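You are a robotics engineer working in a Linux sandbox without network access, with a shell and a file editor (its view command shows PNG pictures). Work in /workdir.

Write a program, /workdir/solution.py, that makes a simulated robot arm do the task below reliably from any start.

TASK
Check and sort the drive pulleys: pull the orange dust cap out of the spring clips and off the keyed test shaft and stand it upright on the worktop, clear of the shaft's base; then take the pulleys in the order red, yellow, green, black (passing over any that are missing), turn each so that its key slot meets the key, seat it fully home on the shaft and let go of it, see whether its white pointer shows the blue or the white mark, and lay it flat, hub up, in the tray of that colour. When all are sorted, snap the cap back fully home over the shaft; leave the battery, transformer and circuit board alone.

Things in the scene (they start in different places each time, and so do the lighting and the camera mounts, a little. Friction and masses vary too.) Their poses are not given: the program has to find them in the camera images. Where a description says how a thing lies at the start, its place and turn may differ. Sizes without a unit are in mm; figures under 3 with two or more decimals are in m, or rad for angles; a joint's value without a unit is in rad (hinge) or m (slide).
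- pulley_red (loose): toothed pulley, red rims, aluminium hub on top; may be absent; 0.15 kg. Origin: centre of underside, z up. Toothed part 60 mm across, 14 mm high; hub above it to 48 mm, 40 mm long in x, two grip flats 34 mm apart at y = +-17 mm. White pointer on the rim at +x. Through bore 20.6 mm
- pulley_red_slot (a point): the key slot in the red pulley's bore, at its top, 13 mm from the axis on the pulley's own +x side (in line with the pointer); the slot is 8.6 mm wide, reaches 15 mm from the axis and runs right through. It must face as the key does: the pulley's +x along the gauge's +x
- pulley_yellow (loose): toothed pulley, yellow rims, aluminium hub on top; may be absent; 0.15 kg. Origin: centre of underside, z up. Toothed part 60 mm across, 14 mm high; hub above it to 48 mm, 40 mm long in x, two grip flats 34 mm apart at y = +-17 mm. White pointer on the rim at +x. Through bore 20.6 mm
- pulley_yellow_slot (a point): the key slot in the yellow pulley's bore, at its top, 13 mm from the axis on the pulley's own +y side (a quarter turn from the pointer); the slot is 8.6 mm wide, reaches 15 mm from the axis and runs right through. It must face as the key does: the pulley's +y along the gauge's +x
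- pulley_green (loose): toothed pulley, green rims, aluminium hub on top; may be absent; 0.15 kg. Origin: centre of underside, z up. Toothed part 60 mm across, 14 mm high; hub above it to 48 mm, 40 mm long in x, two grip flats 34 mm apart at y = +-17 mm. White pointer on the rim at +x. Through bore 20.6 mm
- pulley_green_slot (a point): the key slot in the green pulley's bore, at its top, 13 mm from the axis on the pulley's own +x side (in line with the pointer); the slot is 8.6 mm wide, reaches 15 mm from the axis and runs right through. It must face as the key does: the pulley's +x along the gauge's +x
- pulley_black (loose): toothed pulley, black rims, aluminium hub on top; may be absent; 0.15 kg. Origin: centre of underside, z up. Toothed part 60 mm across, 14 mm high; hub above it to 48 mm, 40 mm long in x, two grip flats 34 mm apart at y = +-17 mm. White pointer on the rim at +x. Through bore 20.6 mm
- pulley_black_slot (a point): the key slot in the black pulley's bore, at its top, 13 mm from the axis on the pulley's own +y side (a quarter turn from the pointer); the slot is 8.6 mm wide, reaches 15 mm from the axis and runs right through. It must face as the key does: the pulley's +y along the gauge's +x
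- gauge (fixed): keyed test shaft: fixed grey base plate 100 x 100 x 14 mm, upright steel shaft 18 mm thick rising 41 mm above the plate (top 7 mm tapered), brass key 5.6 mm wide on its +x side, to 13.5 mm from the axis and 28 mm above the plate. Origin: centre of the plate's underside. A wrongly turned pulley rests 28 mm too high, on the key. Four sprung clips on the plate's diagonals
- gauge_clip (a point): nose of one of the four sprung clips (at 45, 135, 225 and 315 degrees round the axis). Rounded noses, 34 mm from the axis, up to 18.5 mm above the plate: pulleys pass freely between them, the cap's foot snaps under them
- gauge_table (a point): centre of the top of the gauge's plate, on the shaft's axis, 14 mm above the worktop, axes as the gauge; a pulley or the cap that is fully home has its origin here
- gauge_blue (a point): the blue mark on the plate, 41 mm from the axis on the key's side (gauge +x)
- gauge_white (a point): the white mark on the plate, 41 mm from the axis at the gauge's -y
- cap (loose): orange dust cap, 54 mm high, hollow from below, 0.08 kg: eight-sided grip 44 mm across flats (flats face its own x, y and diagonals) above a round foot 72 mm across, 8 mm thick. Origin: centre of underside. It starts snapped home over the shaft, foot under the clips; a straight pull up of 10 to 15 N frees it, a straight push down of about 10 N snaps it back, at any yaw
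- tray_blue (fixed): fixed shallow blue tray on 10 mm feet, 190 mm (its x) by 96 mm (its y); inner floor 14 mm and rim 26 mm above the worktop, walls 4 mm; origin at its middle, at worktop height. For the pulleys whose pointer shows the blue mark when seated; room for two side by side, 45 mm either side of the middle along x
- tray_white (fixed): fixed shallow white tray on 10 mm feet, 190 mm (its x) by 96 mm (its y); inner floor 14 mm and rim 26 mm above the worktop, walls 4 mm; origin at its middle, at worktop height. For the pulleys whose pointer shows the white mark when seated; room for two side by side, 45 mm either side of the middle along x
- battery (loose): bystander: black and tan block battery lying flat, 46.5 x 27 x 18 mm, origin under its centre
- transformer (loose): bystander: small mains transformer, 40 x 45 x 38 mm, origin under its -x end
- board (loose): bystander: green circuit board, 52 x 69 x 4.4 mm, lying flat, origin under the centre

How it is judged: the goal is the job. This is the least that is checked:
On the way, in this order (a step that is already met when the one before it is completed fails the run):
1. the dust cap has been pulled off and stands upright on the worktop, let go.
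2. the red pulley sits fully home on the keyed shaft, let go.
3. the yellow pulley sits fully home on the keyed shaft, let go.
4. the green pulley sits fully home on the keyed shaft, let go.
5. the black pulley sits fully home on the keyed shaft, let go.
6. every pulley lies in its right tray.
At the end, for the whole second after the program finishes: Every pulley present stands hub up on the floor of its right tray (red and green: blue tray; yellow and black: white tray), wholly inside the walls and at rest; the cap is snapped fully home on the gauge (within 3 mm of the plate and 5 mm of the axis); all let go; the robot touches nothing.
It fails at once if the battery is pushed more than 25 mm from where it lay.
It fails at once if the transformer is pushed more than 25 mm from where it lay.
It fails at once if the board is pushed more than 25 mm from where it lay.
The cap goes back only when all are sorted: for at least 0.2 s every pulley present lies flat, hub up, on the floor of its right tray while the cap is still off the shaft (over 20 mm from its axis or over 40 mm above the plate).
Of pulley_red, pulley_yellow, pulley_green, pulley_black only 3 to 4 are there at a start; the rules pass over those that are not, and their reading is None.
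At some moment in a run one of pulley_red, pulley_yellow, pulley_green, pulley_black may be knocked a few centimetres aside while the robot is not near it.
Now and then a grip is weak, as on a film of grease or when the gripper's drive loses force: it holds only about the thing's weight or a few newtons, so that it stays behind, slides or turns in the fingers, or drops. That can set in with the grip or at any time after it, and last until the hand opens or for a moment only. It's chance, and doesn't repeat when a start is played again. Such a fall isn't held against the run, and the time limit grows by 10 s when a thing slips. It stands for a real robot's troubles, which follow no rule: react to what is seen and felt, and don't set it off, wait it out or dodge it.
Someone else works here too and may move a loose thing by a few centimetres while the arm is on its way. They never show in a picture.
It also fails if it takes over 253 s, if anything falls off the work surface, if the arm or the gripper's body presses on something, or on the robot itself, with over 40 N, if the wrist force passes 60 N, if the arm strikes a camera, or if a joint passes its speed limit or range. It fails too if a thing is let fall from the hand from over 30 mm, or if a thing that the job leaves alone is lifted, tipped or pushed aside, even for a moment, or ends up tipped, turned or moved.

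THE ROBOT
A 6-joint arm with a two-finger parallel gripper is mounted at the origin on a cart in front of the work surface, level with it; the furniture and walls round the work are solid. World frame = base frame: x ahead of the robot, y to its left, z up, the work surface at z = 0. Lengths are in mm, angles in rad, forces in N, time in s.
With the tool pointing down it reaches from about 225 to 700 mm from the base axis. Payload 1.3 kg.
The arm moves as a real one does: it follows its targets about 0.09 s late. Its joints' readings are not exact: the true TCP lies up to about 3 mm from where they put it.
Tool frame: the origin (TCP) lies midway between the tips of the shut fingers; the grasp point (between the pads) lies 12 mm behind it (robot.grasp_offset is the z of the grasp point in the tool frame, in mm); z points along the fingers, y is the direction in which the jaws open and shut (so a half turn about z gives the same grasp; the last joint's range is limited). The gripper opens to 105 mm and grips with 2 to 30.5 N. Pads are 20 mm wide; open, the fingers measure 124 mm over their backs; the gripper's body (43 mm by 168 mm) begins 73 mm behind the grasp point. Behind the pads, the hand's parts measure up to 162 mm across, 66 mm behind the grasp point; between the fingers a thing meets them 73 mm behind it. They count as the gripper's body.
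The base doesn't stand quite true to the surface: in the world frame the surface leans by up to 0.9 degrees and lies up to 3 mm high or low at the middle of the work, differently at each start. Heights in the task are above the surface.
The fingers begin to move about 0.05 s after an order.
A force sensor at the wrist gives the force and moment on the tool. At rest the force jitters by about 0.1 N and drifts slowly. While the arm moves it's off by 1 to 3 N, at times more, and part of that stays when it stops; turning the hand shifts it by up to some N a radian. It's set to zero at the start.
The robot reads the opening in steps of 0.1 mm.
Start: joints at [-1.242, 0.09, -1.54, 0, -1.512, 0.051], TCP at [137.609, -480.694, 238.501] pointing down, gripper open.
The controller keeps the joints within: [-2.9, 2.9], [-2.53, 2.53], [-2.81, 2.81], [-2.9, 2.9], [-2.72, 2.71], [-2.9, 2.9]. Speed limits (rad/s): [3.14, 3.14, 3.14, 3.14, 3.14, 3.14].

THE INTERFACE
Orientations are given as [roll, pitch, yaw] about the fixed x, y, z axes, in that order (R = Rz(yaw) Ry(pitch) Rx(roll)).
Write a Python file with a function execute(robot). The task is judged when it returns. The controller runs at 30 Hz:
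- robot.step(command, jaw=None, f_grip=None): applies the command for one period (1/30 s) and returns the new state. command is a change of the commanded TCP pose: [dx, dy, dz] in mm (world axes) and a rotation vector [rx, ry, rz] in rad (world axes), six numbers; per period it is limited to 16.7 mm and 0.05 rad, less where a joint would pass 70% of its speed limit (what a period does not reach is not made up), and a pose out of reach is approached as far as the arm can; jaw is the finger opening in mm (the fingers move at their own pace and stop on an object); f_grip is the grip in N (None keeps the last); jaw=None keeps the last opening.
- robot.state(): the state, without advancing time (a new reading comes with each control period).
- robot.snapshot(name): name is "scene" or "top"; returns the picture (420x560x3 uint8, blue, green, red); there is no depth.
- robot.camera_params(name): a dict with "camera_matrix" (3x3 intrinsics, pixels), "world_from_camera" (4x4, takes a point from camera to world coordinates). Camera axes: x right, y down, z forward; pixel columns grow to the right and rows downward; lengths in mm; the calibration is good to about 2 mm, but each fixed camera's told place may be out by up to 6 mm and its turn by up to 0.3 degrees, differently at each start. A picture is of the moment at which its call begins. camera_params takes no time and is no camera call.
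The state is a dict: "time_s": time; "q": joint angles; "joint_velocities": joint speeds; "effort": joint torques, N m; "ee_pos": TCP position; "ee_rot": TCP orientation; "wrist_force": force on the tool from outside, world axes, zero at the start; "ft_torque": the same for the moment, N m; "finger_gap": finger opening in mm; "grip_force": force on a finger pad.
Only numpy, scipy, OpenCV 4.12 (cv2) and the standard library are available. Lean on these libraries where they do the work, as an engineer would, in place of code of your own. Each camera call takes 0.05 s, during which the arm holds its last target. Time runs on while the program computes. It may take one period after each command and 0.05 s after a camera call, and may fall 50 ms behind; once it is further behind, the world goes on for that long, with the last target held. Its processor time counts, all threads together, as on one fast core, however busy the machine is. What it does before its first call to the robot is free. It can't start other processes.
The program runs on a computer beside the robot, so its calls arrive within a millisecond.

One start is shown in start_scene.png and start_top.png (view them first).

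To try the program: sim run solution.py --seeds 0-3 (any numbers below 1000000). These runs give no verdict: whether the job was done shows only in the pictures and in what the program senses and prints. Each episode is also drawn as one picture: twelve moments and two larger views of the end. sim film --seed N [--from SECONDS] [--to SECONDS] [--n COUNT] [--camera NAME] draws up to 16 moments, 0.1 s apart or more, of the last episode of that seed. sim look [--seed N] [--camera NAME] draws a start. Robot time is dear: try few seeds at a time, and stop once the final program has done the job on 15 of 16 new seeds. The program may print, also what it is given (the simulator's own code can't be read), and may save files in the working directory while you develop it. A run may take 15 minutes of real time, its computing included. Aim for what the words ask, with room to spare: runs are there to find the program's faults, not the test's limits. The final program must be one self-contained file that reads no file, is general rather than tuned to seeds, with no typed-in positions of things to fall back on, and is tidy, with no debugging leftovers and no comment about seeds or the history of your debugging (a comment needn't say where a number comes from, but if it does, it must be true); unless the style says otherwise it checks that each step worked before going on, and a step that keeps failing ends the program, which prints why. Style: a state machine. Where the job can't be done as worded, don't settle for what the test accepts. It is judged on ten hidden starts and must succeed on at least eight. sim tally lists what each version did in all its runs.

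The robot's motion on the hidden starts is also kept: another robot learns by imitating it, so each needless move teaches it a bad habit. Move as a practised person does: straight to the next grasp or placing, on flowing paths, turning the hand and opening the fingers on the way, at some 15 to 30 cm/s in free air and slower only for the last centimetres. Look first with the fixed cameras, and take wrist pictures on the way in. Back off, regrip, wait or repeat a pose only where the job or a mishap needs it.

View /workdir/start_scene.png

View /workdir/start_top.png

```bash
cd /workdir; ls -la; sim --help; sim run --help; sim look --help; sim film --help; nproc; python3 -c "import cv2,scipy,numpy;print(cv2.__version__,scipy.__version__,numpy.__version__)"
```

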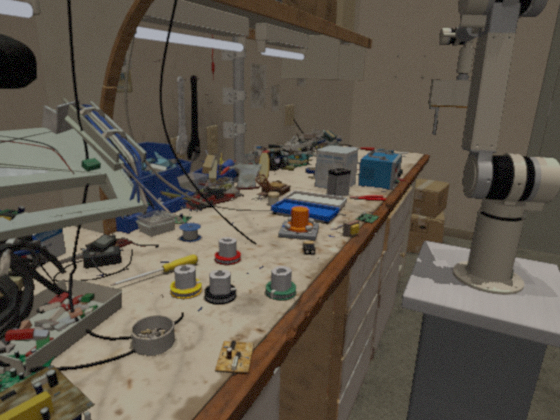

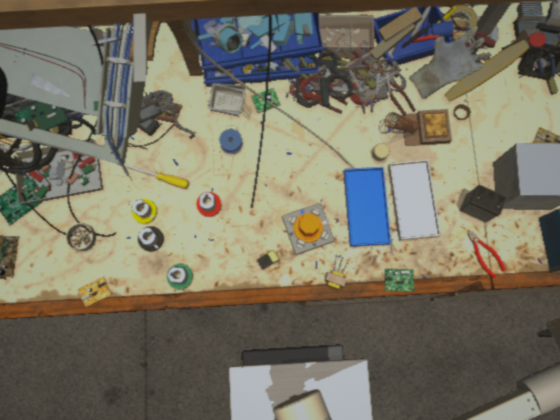

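```text
total 732
drwxr-xr-x  3 agent agent   4096 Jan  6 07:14 .
drwxr-xr-x 23 root  root    4096 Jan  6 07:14 ..
drwxr-xr-x  2 agent agent   4096 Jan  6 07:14 pics
-rw-r--r--  1 agent agent 401879 Jan  1  1970 start_scene.png
-rw-r--r--  1 agent agent 328811 Jan  1  1970 start_top.png
usage: sim [-h] {run,look,film,tally} ...

positional arguments:
  {run,look,film,tally}

options:
  -h, --help            show this help message and exit
usage: sim run [-h] [--seeds SEEDS] [--film] program

positional arguments:
  program

options:
  -h, --help     show this help message and exit
  --seeds SEEDS
  --film
usage: sim look [-h] [--seed SEED] [--camera CAMERA]

options:
  -h, --help       show this help message and exit
  --seed SEED
  --camera CAMERA
usage: sim film [-h] [--seed SEED] [--from START] [--to STOP] [--n N]
                [--camera CAMERA]

options:
  -h, --help       show this help message and exit
  --seed SEED
  --from START
  --to STOP
  --n N
  --camera CAMERA
4
4.12.0 1.16.1 2.3.5
```

```bash
cd /workdir; mkdir -p d; cat > probe.py <<'E'
import numpy as np, cv2, pickle, os, time
def execute(robot):
    s=robot.state(); print(s)
    print([a for a in dir(robot) if not a.startswith('_')], robot.grasp_offset)
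    out={}
    for n in ('scene','top'):
        p=robot.camera_params(n); print(n,p)
        out[n]=(p,[robot.snapshot(n) for i in range(6)])
    k=len(os.listdir('/workdir/d'))
    pickle.dump(out,open('/workdir/d/s%d.pkl'%k,'wb'))
E
sim run probe.py --seeds 0-0; ls d pics; sim look --seed 1; sim look --seed 1 --camera top; sim tally
```

```text
seed 0: ran (1.9 s)
  peaks (forces smoothed over 0.04 s; joint_speed as a share of its limit): {'wrist_N': 0.03, 'joint_speed': 0.0}
  printed:
    {'time_s': 0.0, 'q': array([-1.24150092e+00,  9.09394925e-02, -1.54187893e+00,  1.19478326e-04,
           -1.51150125e+00,  5.04920440e-02]), 'joint_velocities': array([ 4.22946024e-04, -4.64123561e-04, -5.79824801e-04, -4.16261619e-04,
           -7.98224577e-04,  3.49154019e-05]), 'effort': array([-9.57134222e-03, -9.06472152e+00,  8.26232726e+00, -3.63109645e-01,
           -6.03341727e-04,  9.78581043e-03]), 'ee_pos': array([ 137.42287882, -480.04523852,  237.20460642]), 'ee_rot': array([ 3.14157412e+00,  2.72956360e-03, -1.29200024e+00]), 'wrist_force': array([0., 0., 0.]), 'ft_torque': array([-6.50046425e-05, -9.14636088e-04,  5.53272882e-04]), 'grip_force': 0.0, 'finger_gap': 105.1}
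    ['IKError', 'camera_params', 'grasp_offset', 'snapshot', 'state', 'step'] -11.5
    scene {'camera_matrix': array([[396.8678925 ,   0.        , 280.65465527],
           [  0.        , 396.8678925 , 208.6766658 ],
           [  0.        ,   0.        ,   1.        ]]), 'world_from_camera': array([[-9.14533272e-01, -1.18542641e-01,  3.86751260e-01,
             9.05950956e+01],
           [-4.03645301e-01,  3.29938708e-01, -8.53352752e-01,
             8.52054965e+02],
           [-2.64455221e-02, -9.36529813e-01, -3.49589106e-01,
             3.98054404e+02],
           [ 0.00000000e+00,  0.00000000e+00,  0.00000000e+00,
             1.00000000e+00]])}
    top {'camera_matrix': array([[564.71634733,   0.        , 278.94022316],
           [  0.        , 564.71634733, 207.58125991],
           [  0.        ,   0.        ,   1.        ]]), 'world_from_camera': array([[-4.57869808e-03, -9.79394624e-01,  2.01903954e-01,
             2.33872601e+02],
           [-9.99962843e-01,  5.95902374e-03,  6.22923842e-03,
             4.59528477e+01],
           [-7.30403307e-03, -2.01867930e-01, -9.79385516e-01,
             1.35076639e+03],
           [ 0.00000000e+00,  0.00000000e+00,  0.00000000e+00,
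             1.00000000e+00]])}
1 run
d:
s0.pkl

pics:
picture: /workdir/pics/look_1.png
picture: /workdir/pics/look_2.png
version 1, probe.py: 1 runs, on seeds 0; peak wrist force 0 N, highest fall 0 mm, largest shift of a thing to be left alone 0 mm
The program as it stands hasn't run.
```

```bash
cd /workdir; sed -i 's/print(s)/pass/; /print(\[a/d; s/; print(n,p)//' probe.py; sim run probe.py --seeds 1-11 | tail -5; cat > v.py <<'E'
import pickle,cv2,numpy as np
D=[pickle.load(open(f'd/s{i}.pkl','rb')) for i in range(12)]
for n in ('top','scene'):
    ims=[d[n][1][0] for d in D]
    cv2.imwrite(f'pics/all_{n}.png',np.vstack([np.hstack(ims[i*3:i*3+3]) for i in range(4)]))
d=D[0]
a=np.array(d['top'][1],float); print(a.std(0).mean())
cv2.imwrite('pics/a.png',cv2.resize(d['top'][1][0][150:310,110:450],None,fx=5,fy=5,interpolation=cv2.INTER_CUBIC))
cv2.imwrite('pics/b.png',cv2.resize(d['scene'][1][0][170:320,150:390],None,fx=6,fy=6,interpolation=cv2.INTER_CUBIC))
for d in D: print(d['top'][0]['world_from_camera'][:3,3],d['scene'][0]['world_from_camera'][:3,3],d['top'][0]['camera_matrix'][0],d['scene'][0]['camera_matrix'][0])
E
python3 v.py
```

View /workdir/pics/all_top.png

View /workdir/pics/all_scene.png

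View /workdir/pics/a.png

View /workdir/pics/b.png

```text
seed 10: ran (1.9 s)
  peaks (forces smoothed over 0.04 s; joint_speed as a share of its limit): {'wrist_N': 0.03, 'joint_speed': 0.0}
seed 11: ran (1.9 s)
  peaks (forces smoothed over 0.04 s; joint_speed as a share of its limit): {'wrist_N': 0.04, 'joint_speed': 0.0}
11 run
0.6375434039571682
[ 233.87260078   45.95284765 1350.76639022] [ 90.59509558 852.05496464 398.05440441] [564.71634733   0.         278.94022316] [396.8678925    0.         280.65465527]
[ 250.00189959   47.64369845 1346.3689656 ] [111.54500761 874.0568496  395.03646277] [564.71634733   0.         278.94022316] [396.8678925    0.         280.65465527]
[ 214.50864441   32.69753197 1360.91085531] [ 89.45239871 865.00605577 396.63376578] [564.71634733   0.         278.94022316] [396.8678925    0.         280.65465527]
[ 215.95003496   24.73971667 1370.92137625] [ 84.7712596  850.88395245 403.87614752] [564.71634733   0.         278.94022316] [396.8678925    0.         280.65465527]
[ 247.31535228   48.2977975  1345.17711179] [105.53968166 878.63636084 416.95054887] [564.71634733   0.         278.94022316] [396.8678925    0.         280.65465527]
[ 210.29077952   27.27692951 1369.21885409] [ 97.50409755 877.92475299 399.82469786] [564.71634733   0.         278.94022316] [396.8678925    0.         280.65465527]
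[ 232.37488246   22.62300352 1376.13357547] [112.70421203 882.12961532 422.46472738] [564.71634733   0.         278.94022316] [396.8678925    0.         280.65465527]
[ 225.19846276   39.14172719 1339.84250894] [ 73.81935068 857.26515973 393.92037879] [564.71634733   0.         278.94022316] [396.8678925    0.         280.65465527]
[ 215.89150858   53.08366559 1363.08420115] [ 77.75897888 875.32150482 409.49131198] [564.71634733   0.         278.94022316] [396.8678925    0.         280.65465527]
[ 236.55077047   33.37967658 1377.96934812] [ 81.33447139 874.2674607  397.8157598 ] [564.71634733   0.         278.94022316] [396.8678925    0.         280.65465527]
[ 221.30741814   47.47015538 1369.28527069] [ 90.94040781 889.60382159 387.77347991] [564.71634733   0.         278.94022316] [396.8678925    0.         280.65465527]
[ 203.00958079   50.03905491 1336.99160175] [ 75.44326616 881.07428437 400.14794532] [564.71634733   0.         278.94022316] [396.8678925    0.         280.65465527]
```

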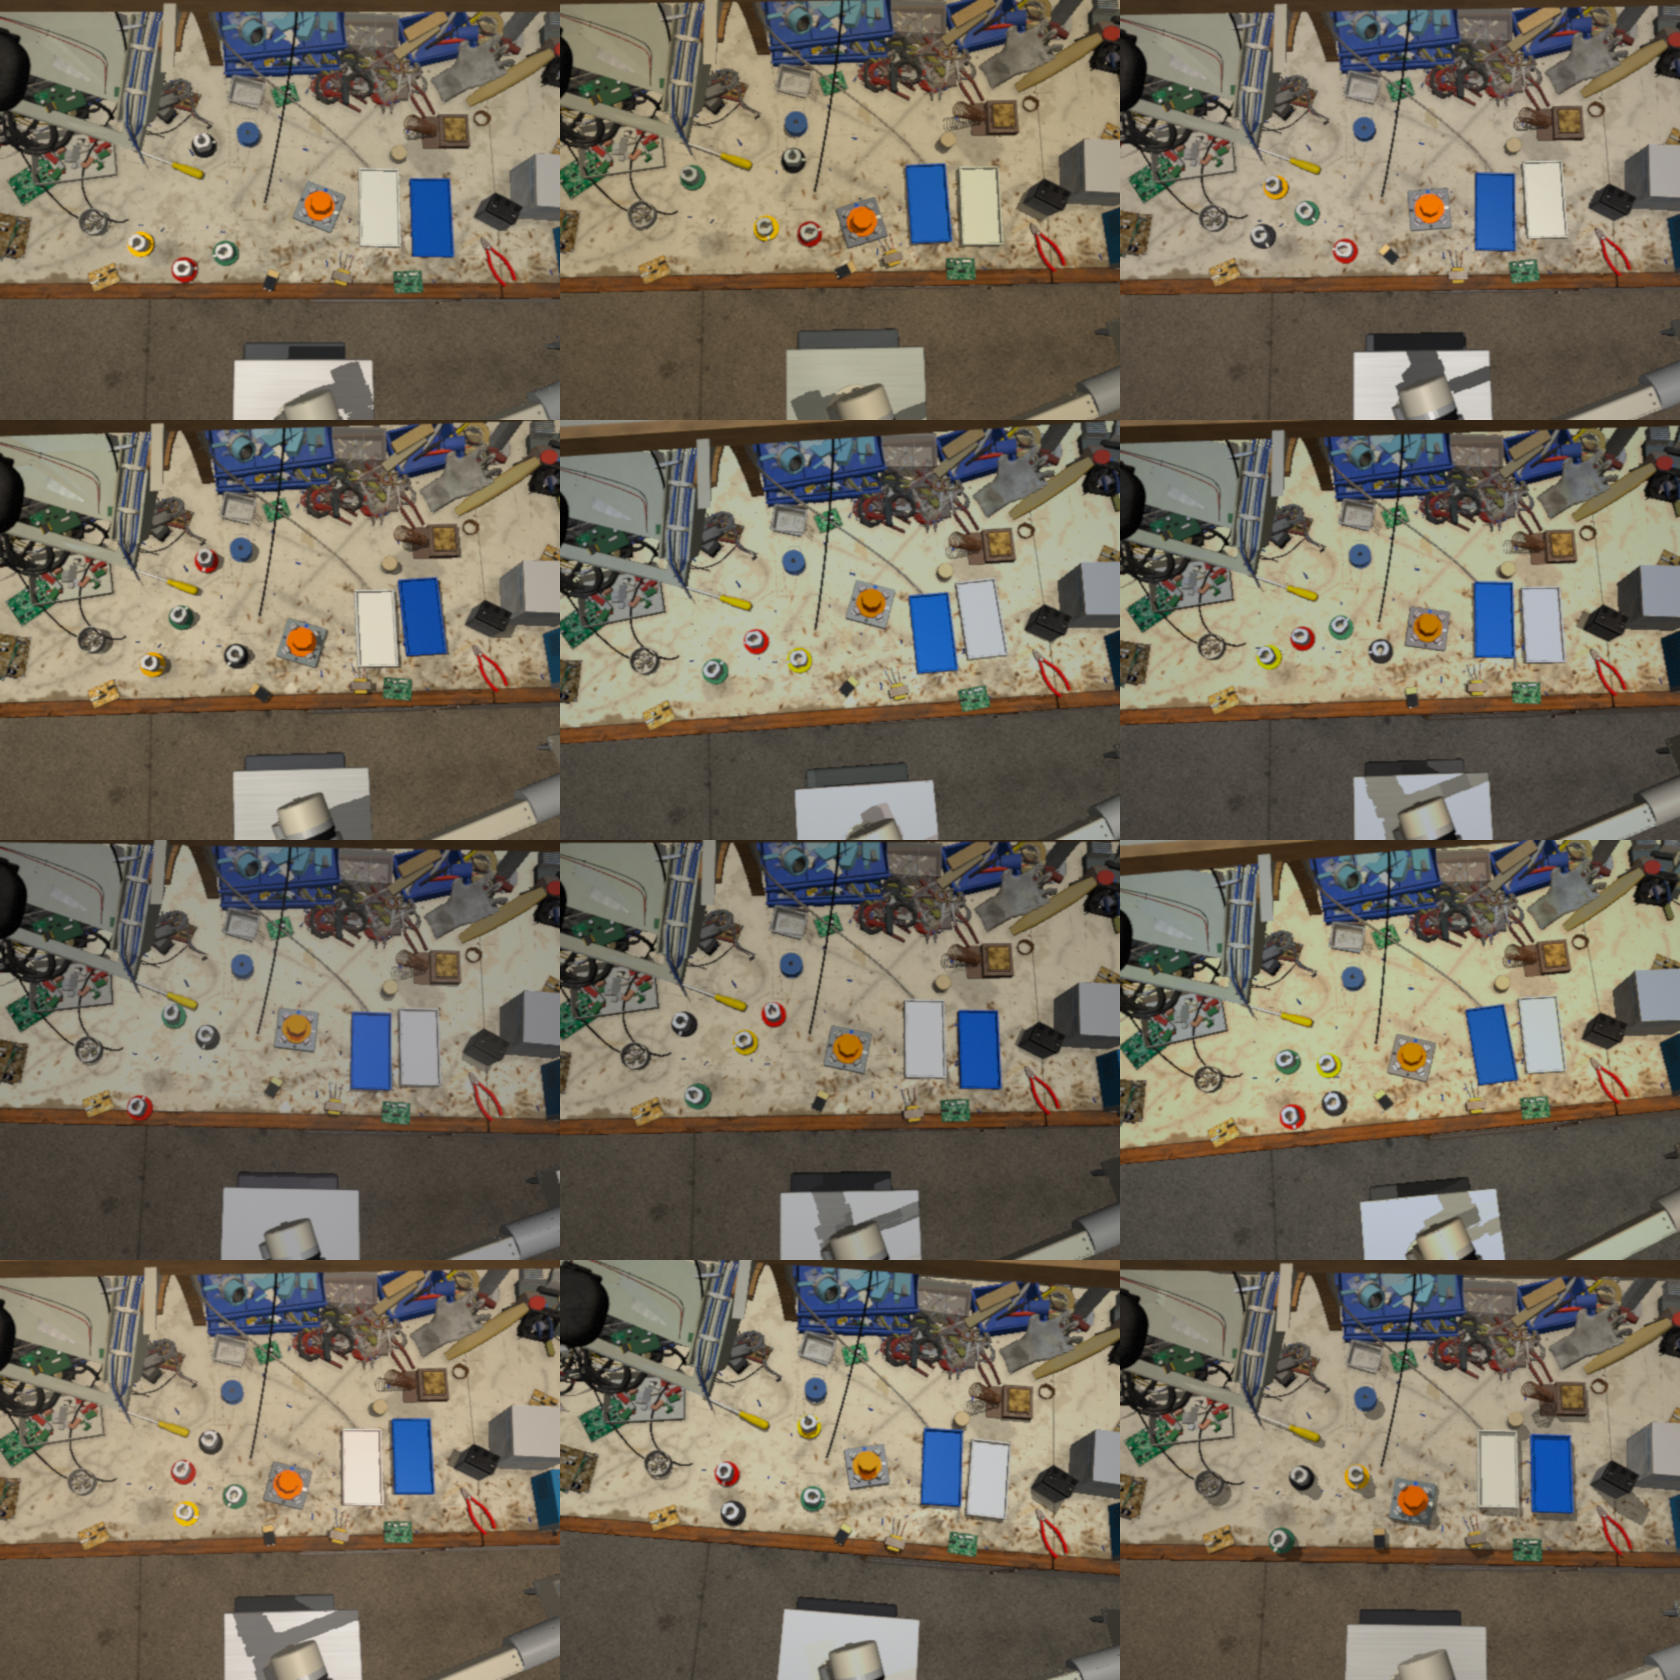

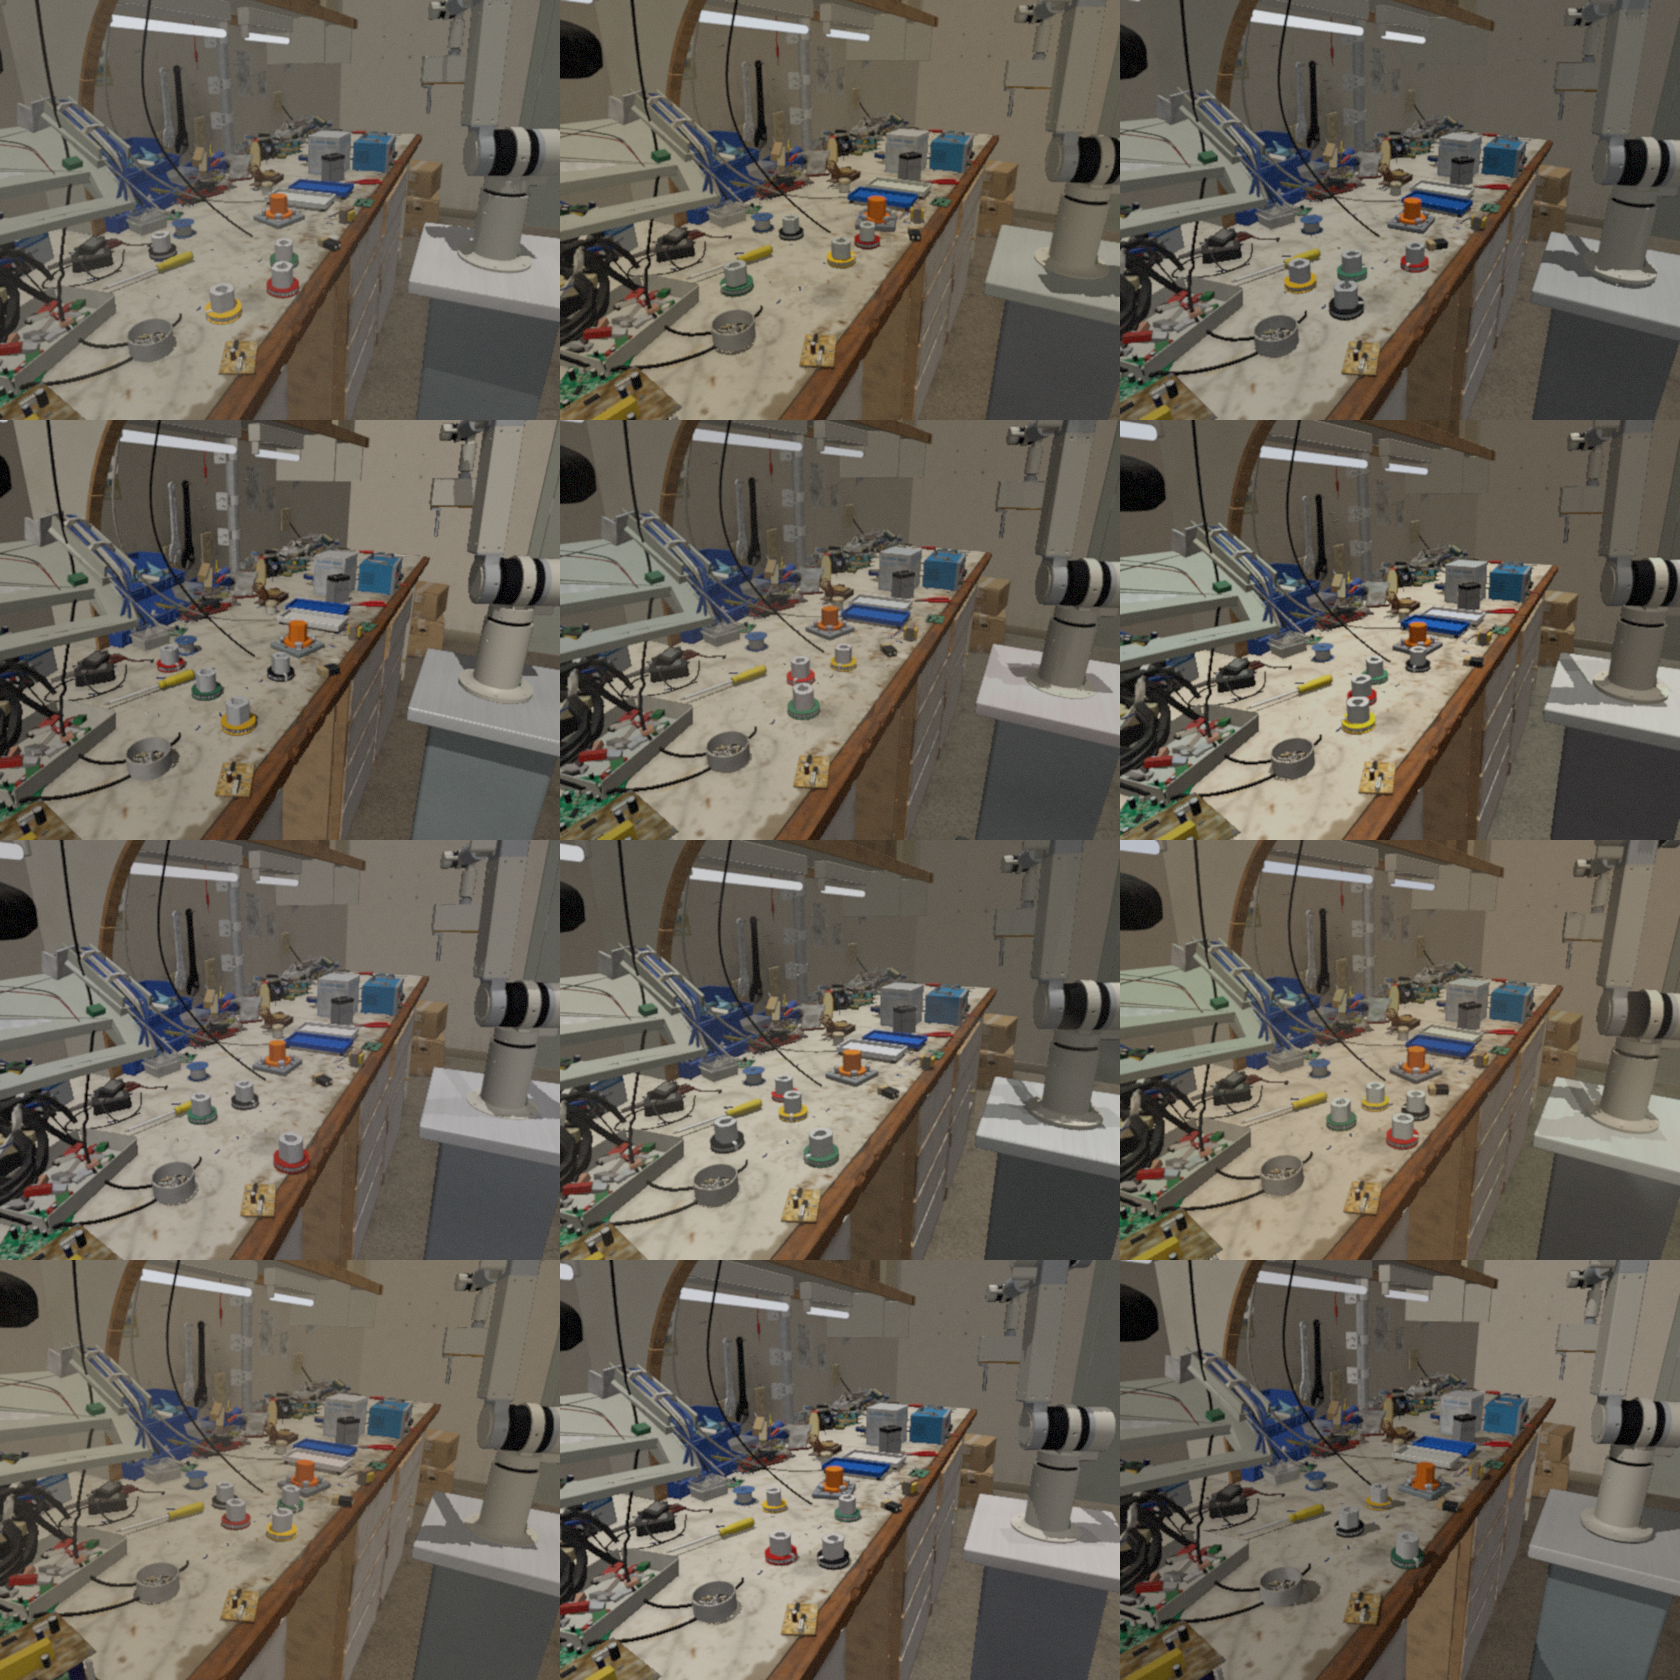

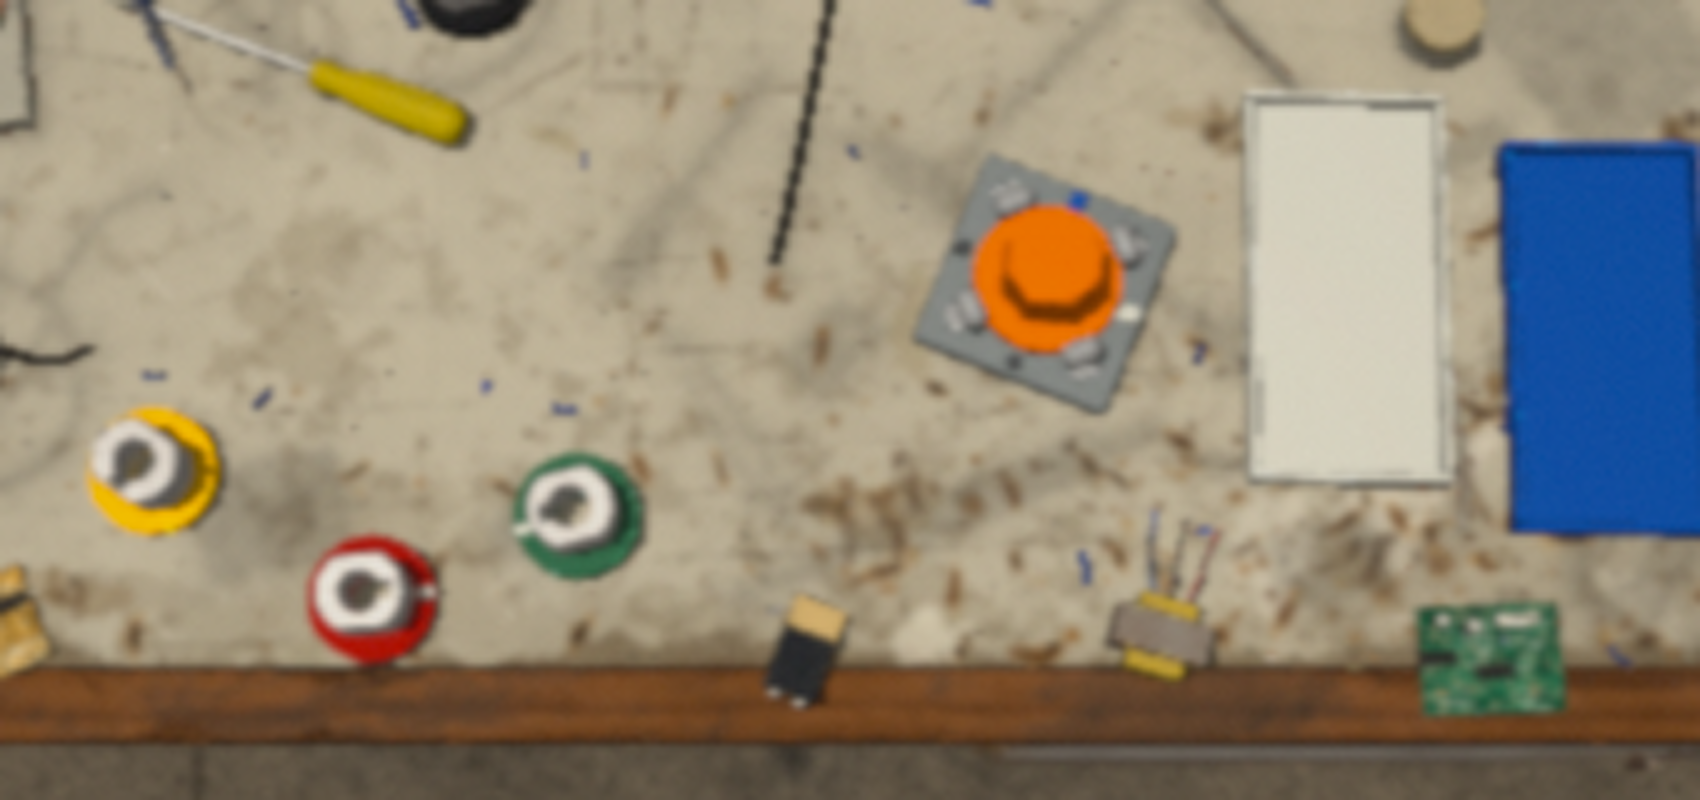

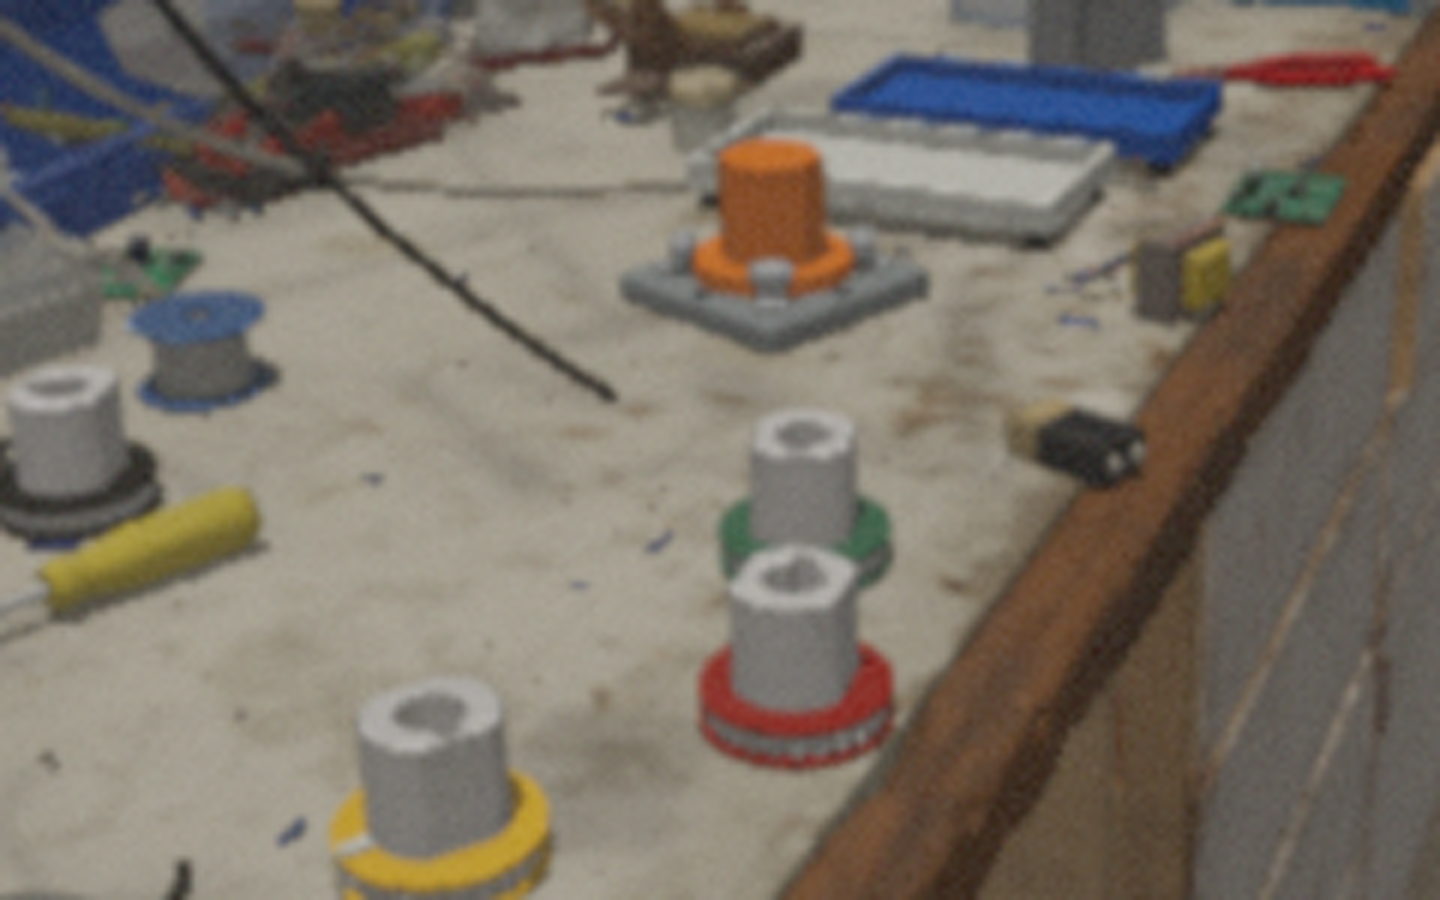

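```bash
cd /workdir; cat > u.py <<'E'
import pickle,cv2,numpy as np
def load(i): return pickle.load(open(f'd/s{i}.pkl','rb'))
def proj(p,X):
    T=np.linalg.inv(p['world_from_camera']); c=X@T[:3,:3].T+T[:3,3]; u=c@p['camera_matrix'].T; return u[...,:2]/u[...,2:]
def ray(p,u):
    T=p['world_from_camera']; d=T[:3,:3]@np.linalg.solve(p['camera_matrix'],[u[0],u[1],1]); return T[:3,3],d
def back(p,u,z):
    o,d=ray(p,u); return o+d*(z-o[2])/d[2]
def rect(p,im,x0,x1,y0,y1,z,r=1.):
    xs=np.arange(x1,x0,-r); ys=np.arange(y1,y0,-r)
    X=np.stack(np.broadcast_arrays(xs[:,None],ys[None,:],z),-1).astype(float)
    u=proj(p,X).astype(np.float32)
    return cv2.remap(im,u[...,0],u[...,1],cv2.INTER_CUBIC)
def tri(d,ut,us):
    A=np.zeros((3,3));b=np.zeros(3)
    for n,u in(('top',ut),('scene',us)):
        o,v=ray(d[n][0],u);v/=np.linalg.norm(v);M=np.eye(3)-np.outer(v,v);A+=M;b+=M@o
    return np.linalg.solve(A,b)
E
cat > v.py <<'E'
from u import *
d=load(0)
print('cable end',tri(d,(110+775/5,150+262/5),(150+612/6,170+398/6)))
ims=np.array([rect(load(i)['top'][0],load(i)['top'][1][0],250,850,-600,700,0) for i in range(12)])
m=np.median(ims,0).astype(np.uint8); 
mm=ims[0].copy()
for im in (m,mm):
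  for x in range(300,850,100): cv2.line(im,(0,850-x),(1300,850-x),(0,0,255),1); cv2.putText(im,str(x),(0,850-x),0,.5,(0,255,255))
  for y in range(-500,700,100): cv2.line(im,(700-y,0),(700-y,600),(0,0,255),1); cv2.putText(im,str(y),(700-y,590),0,.5,(0,255,255))
cv2.imwrite('pics/a.png',np.vstack([m,mm]))
t=d['top'][1][0]
cv2.imwrite('pics/b.png',np.vstack([np.hstack([cv2.resize(t[y-20:y+20,x-20:x+20],None,fx=10,fy=10,interpolation=ip) for x,y in[(141,244),(185,269),(226,253),(204,145)]]) for ip in (cv2.INTER_NEAREST,cv2.INTER_CUBIC)]))
E
python3 v.py
```

View /workdir/pics/a.png

View /workdir/pics/b.png

```text
cable end [520.3794688   86.65484966   3.5895002 ]
```

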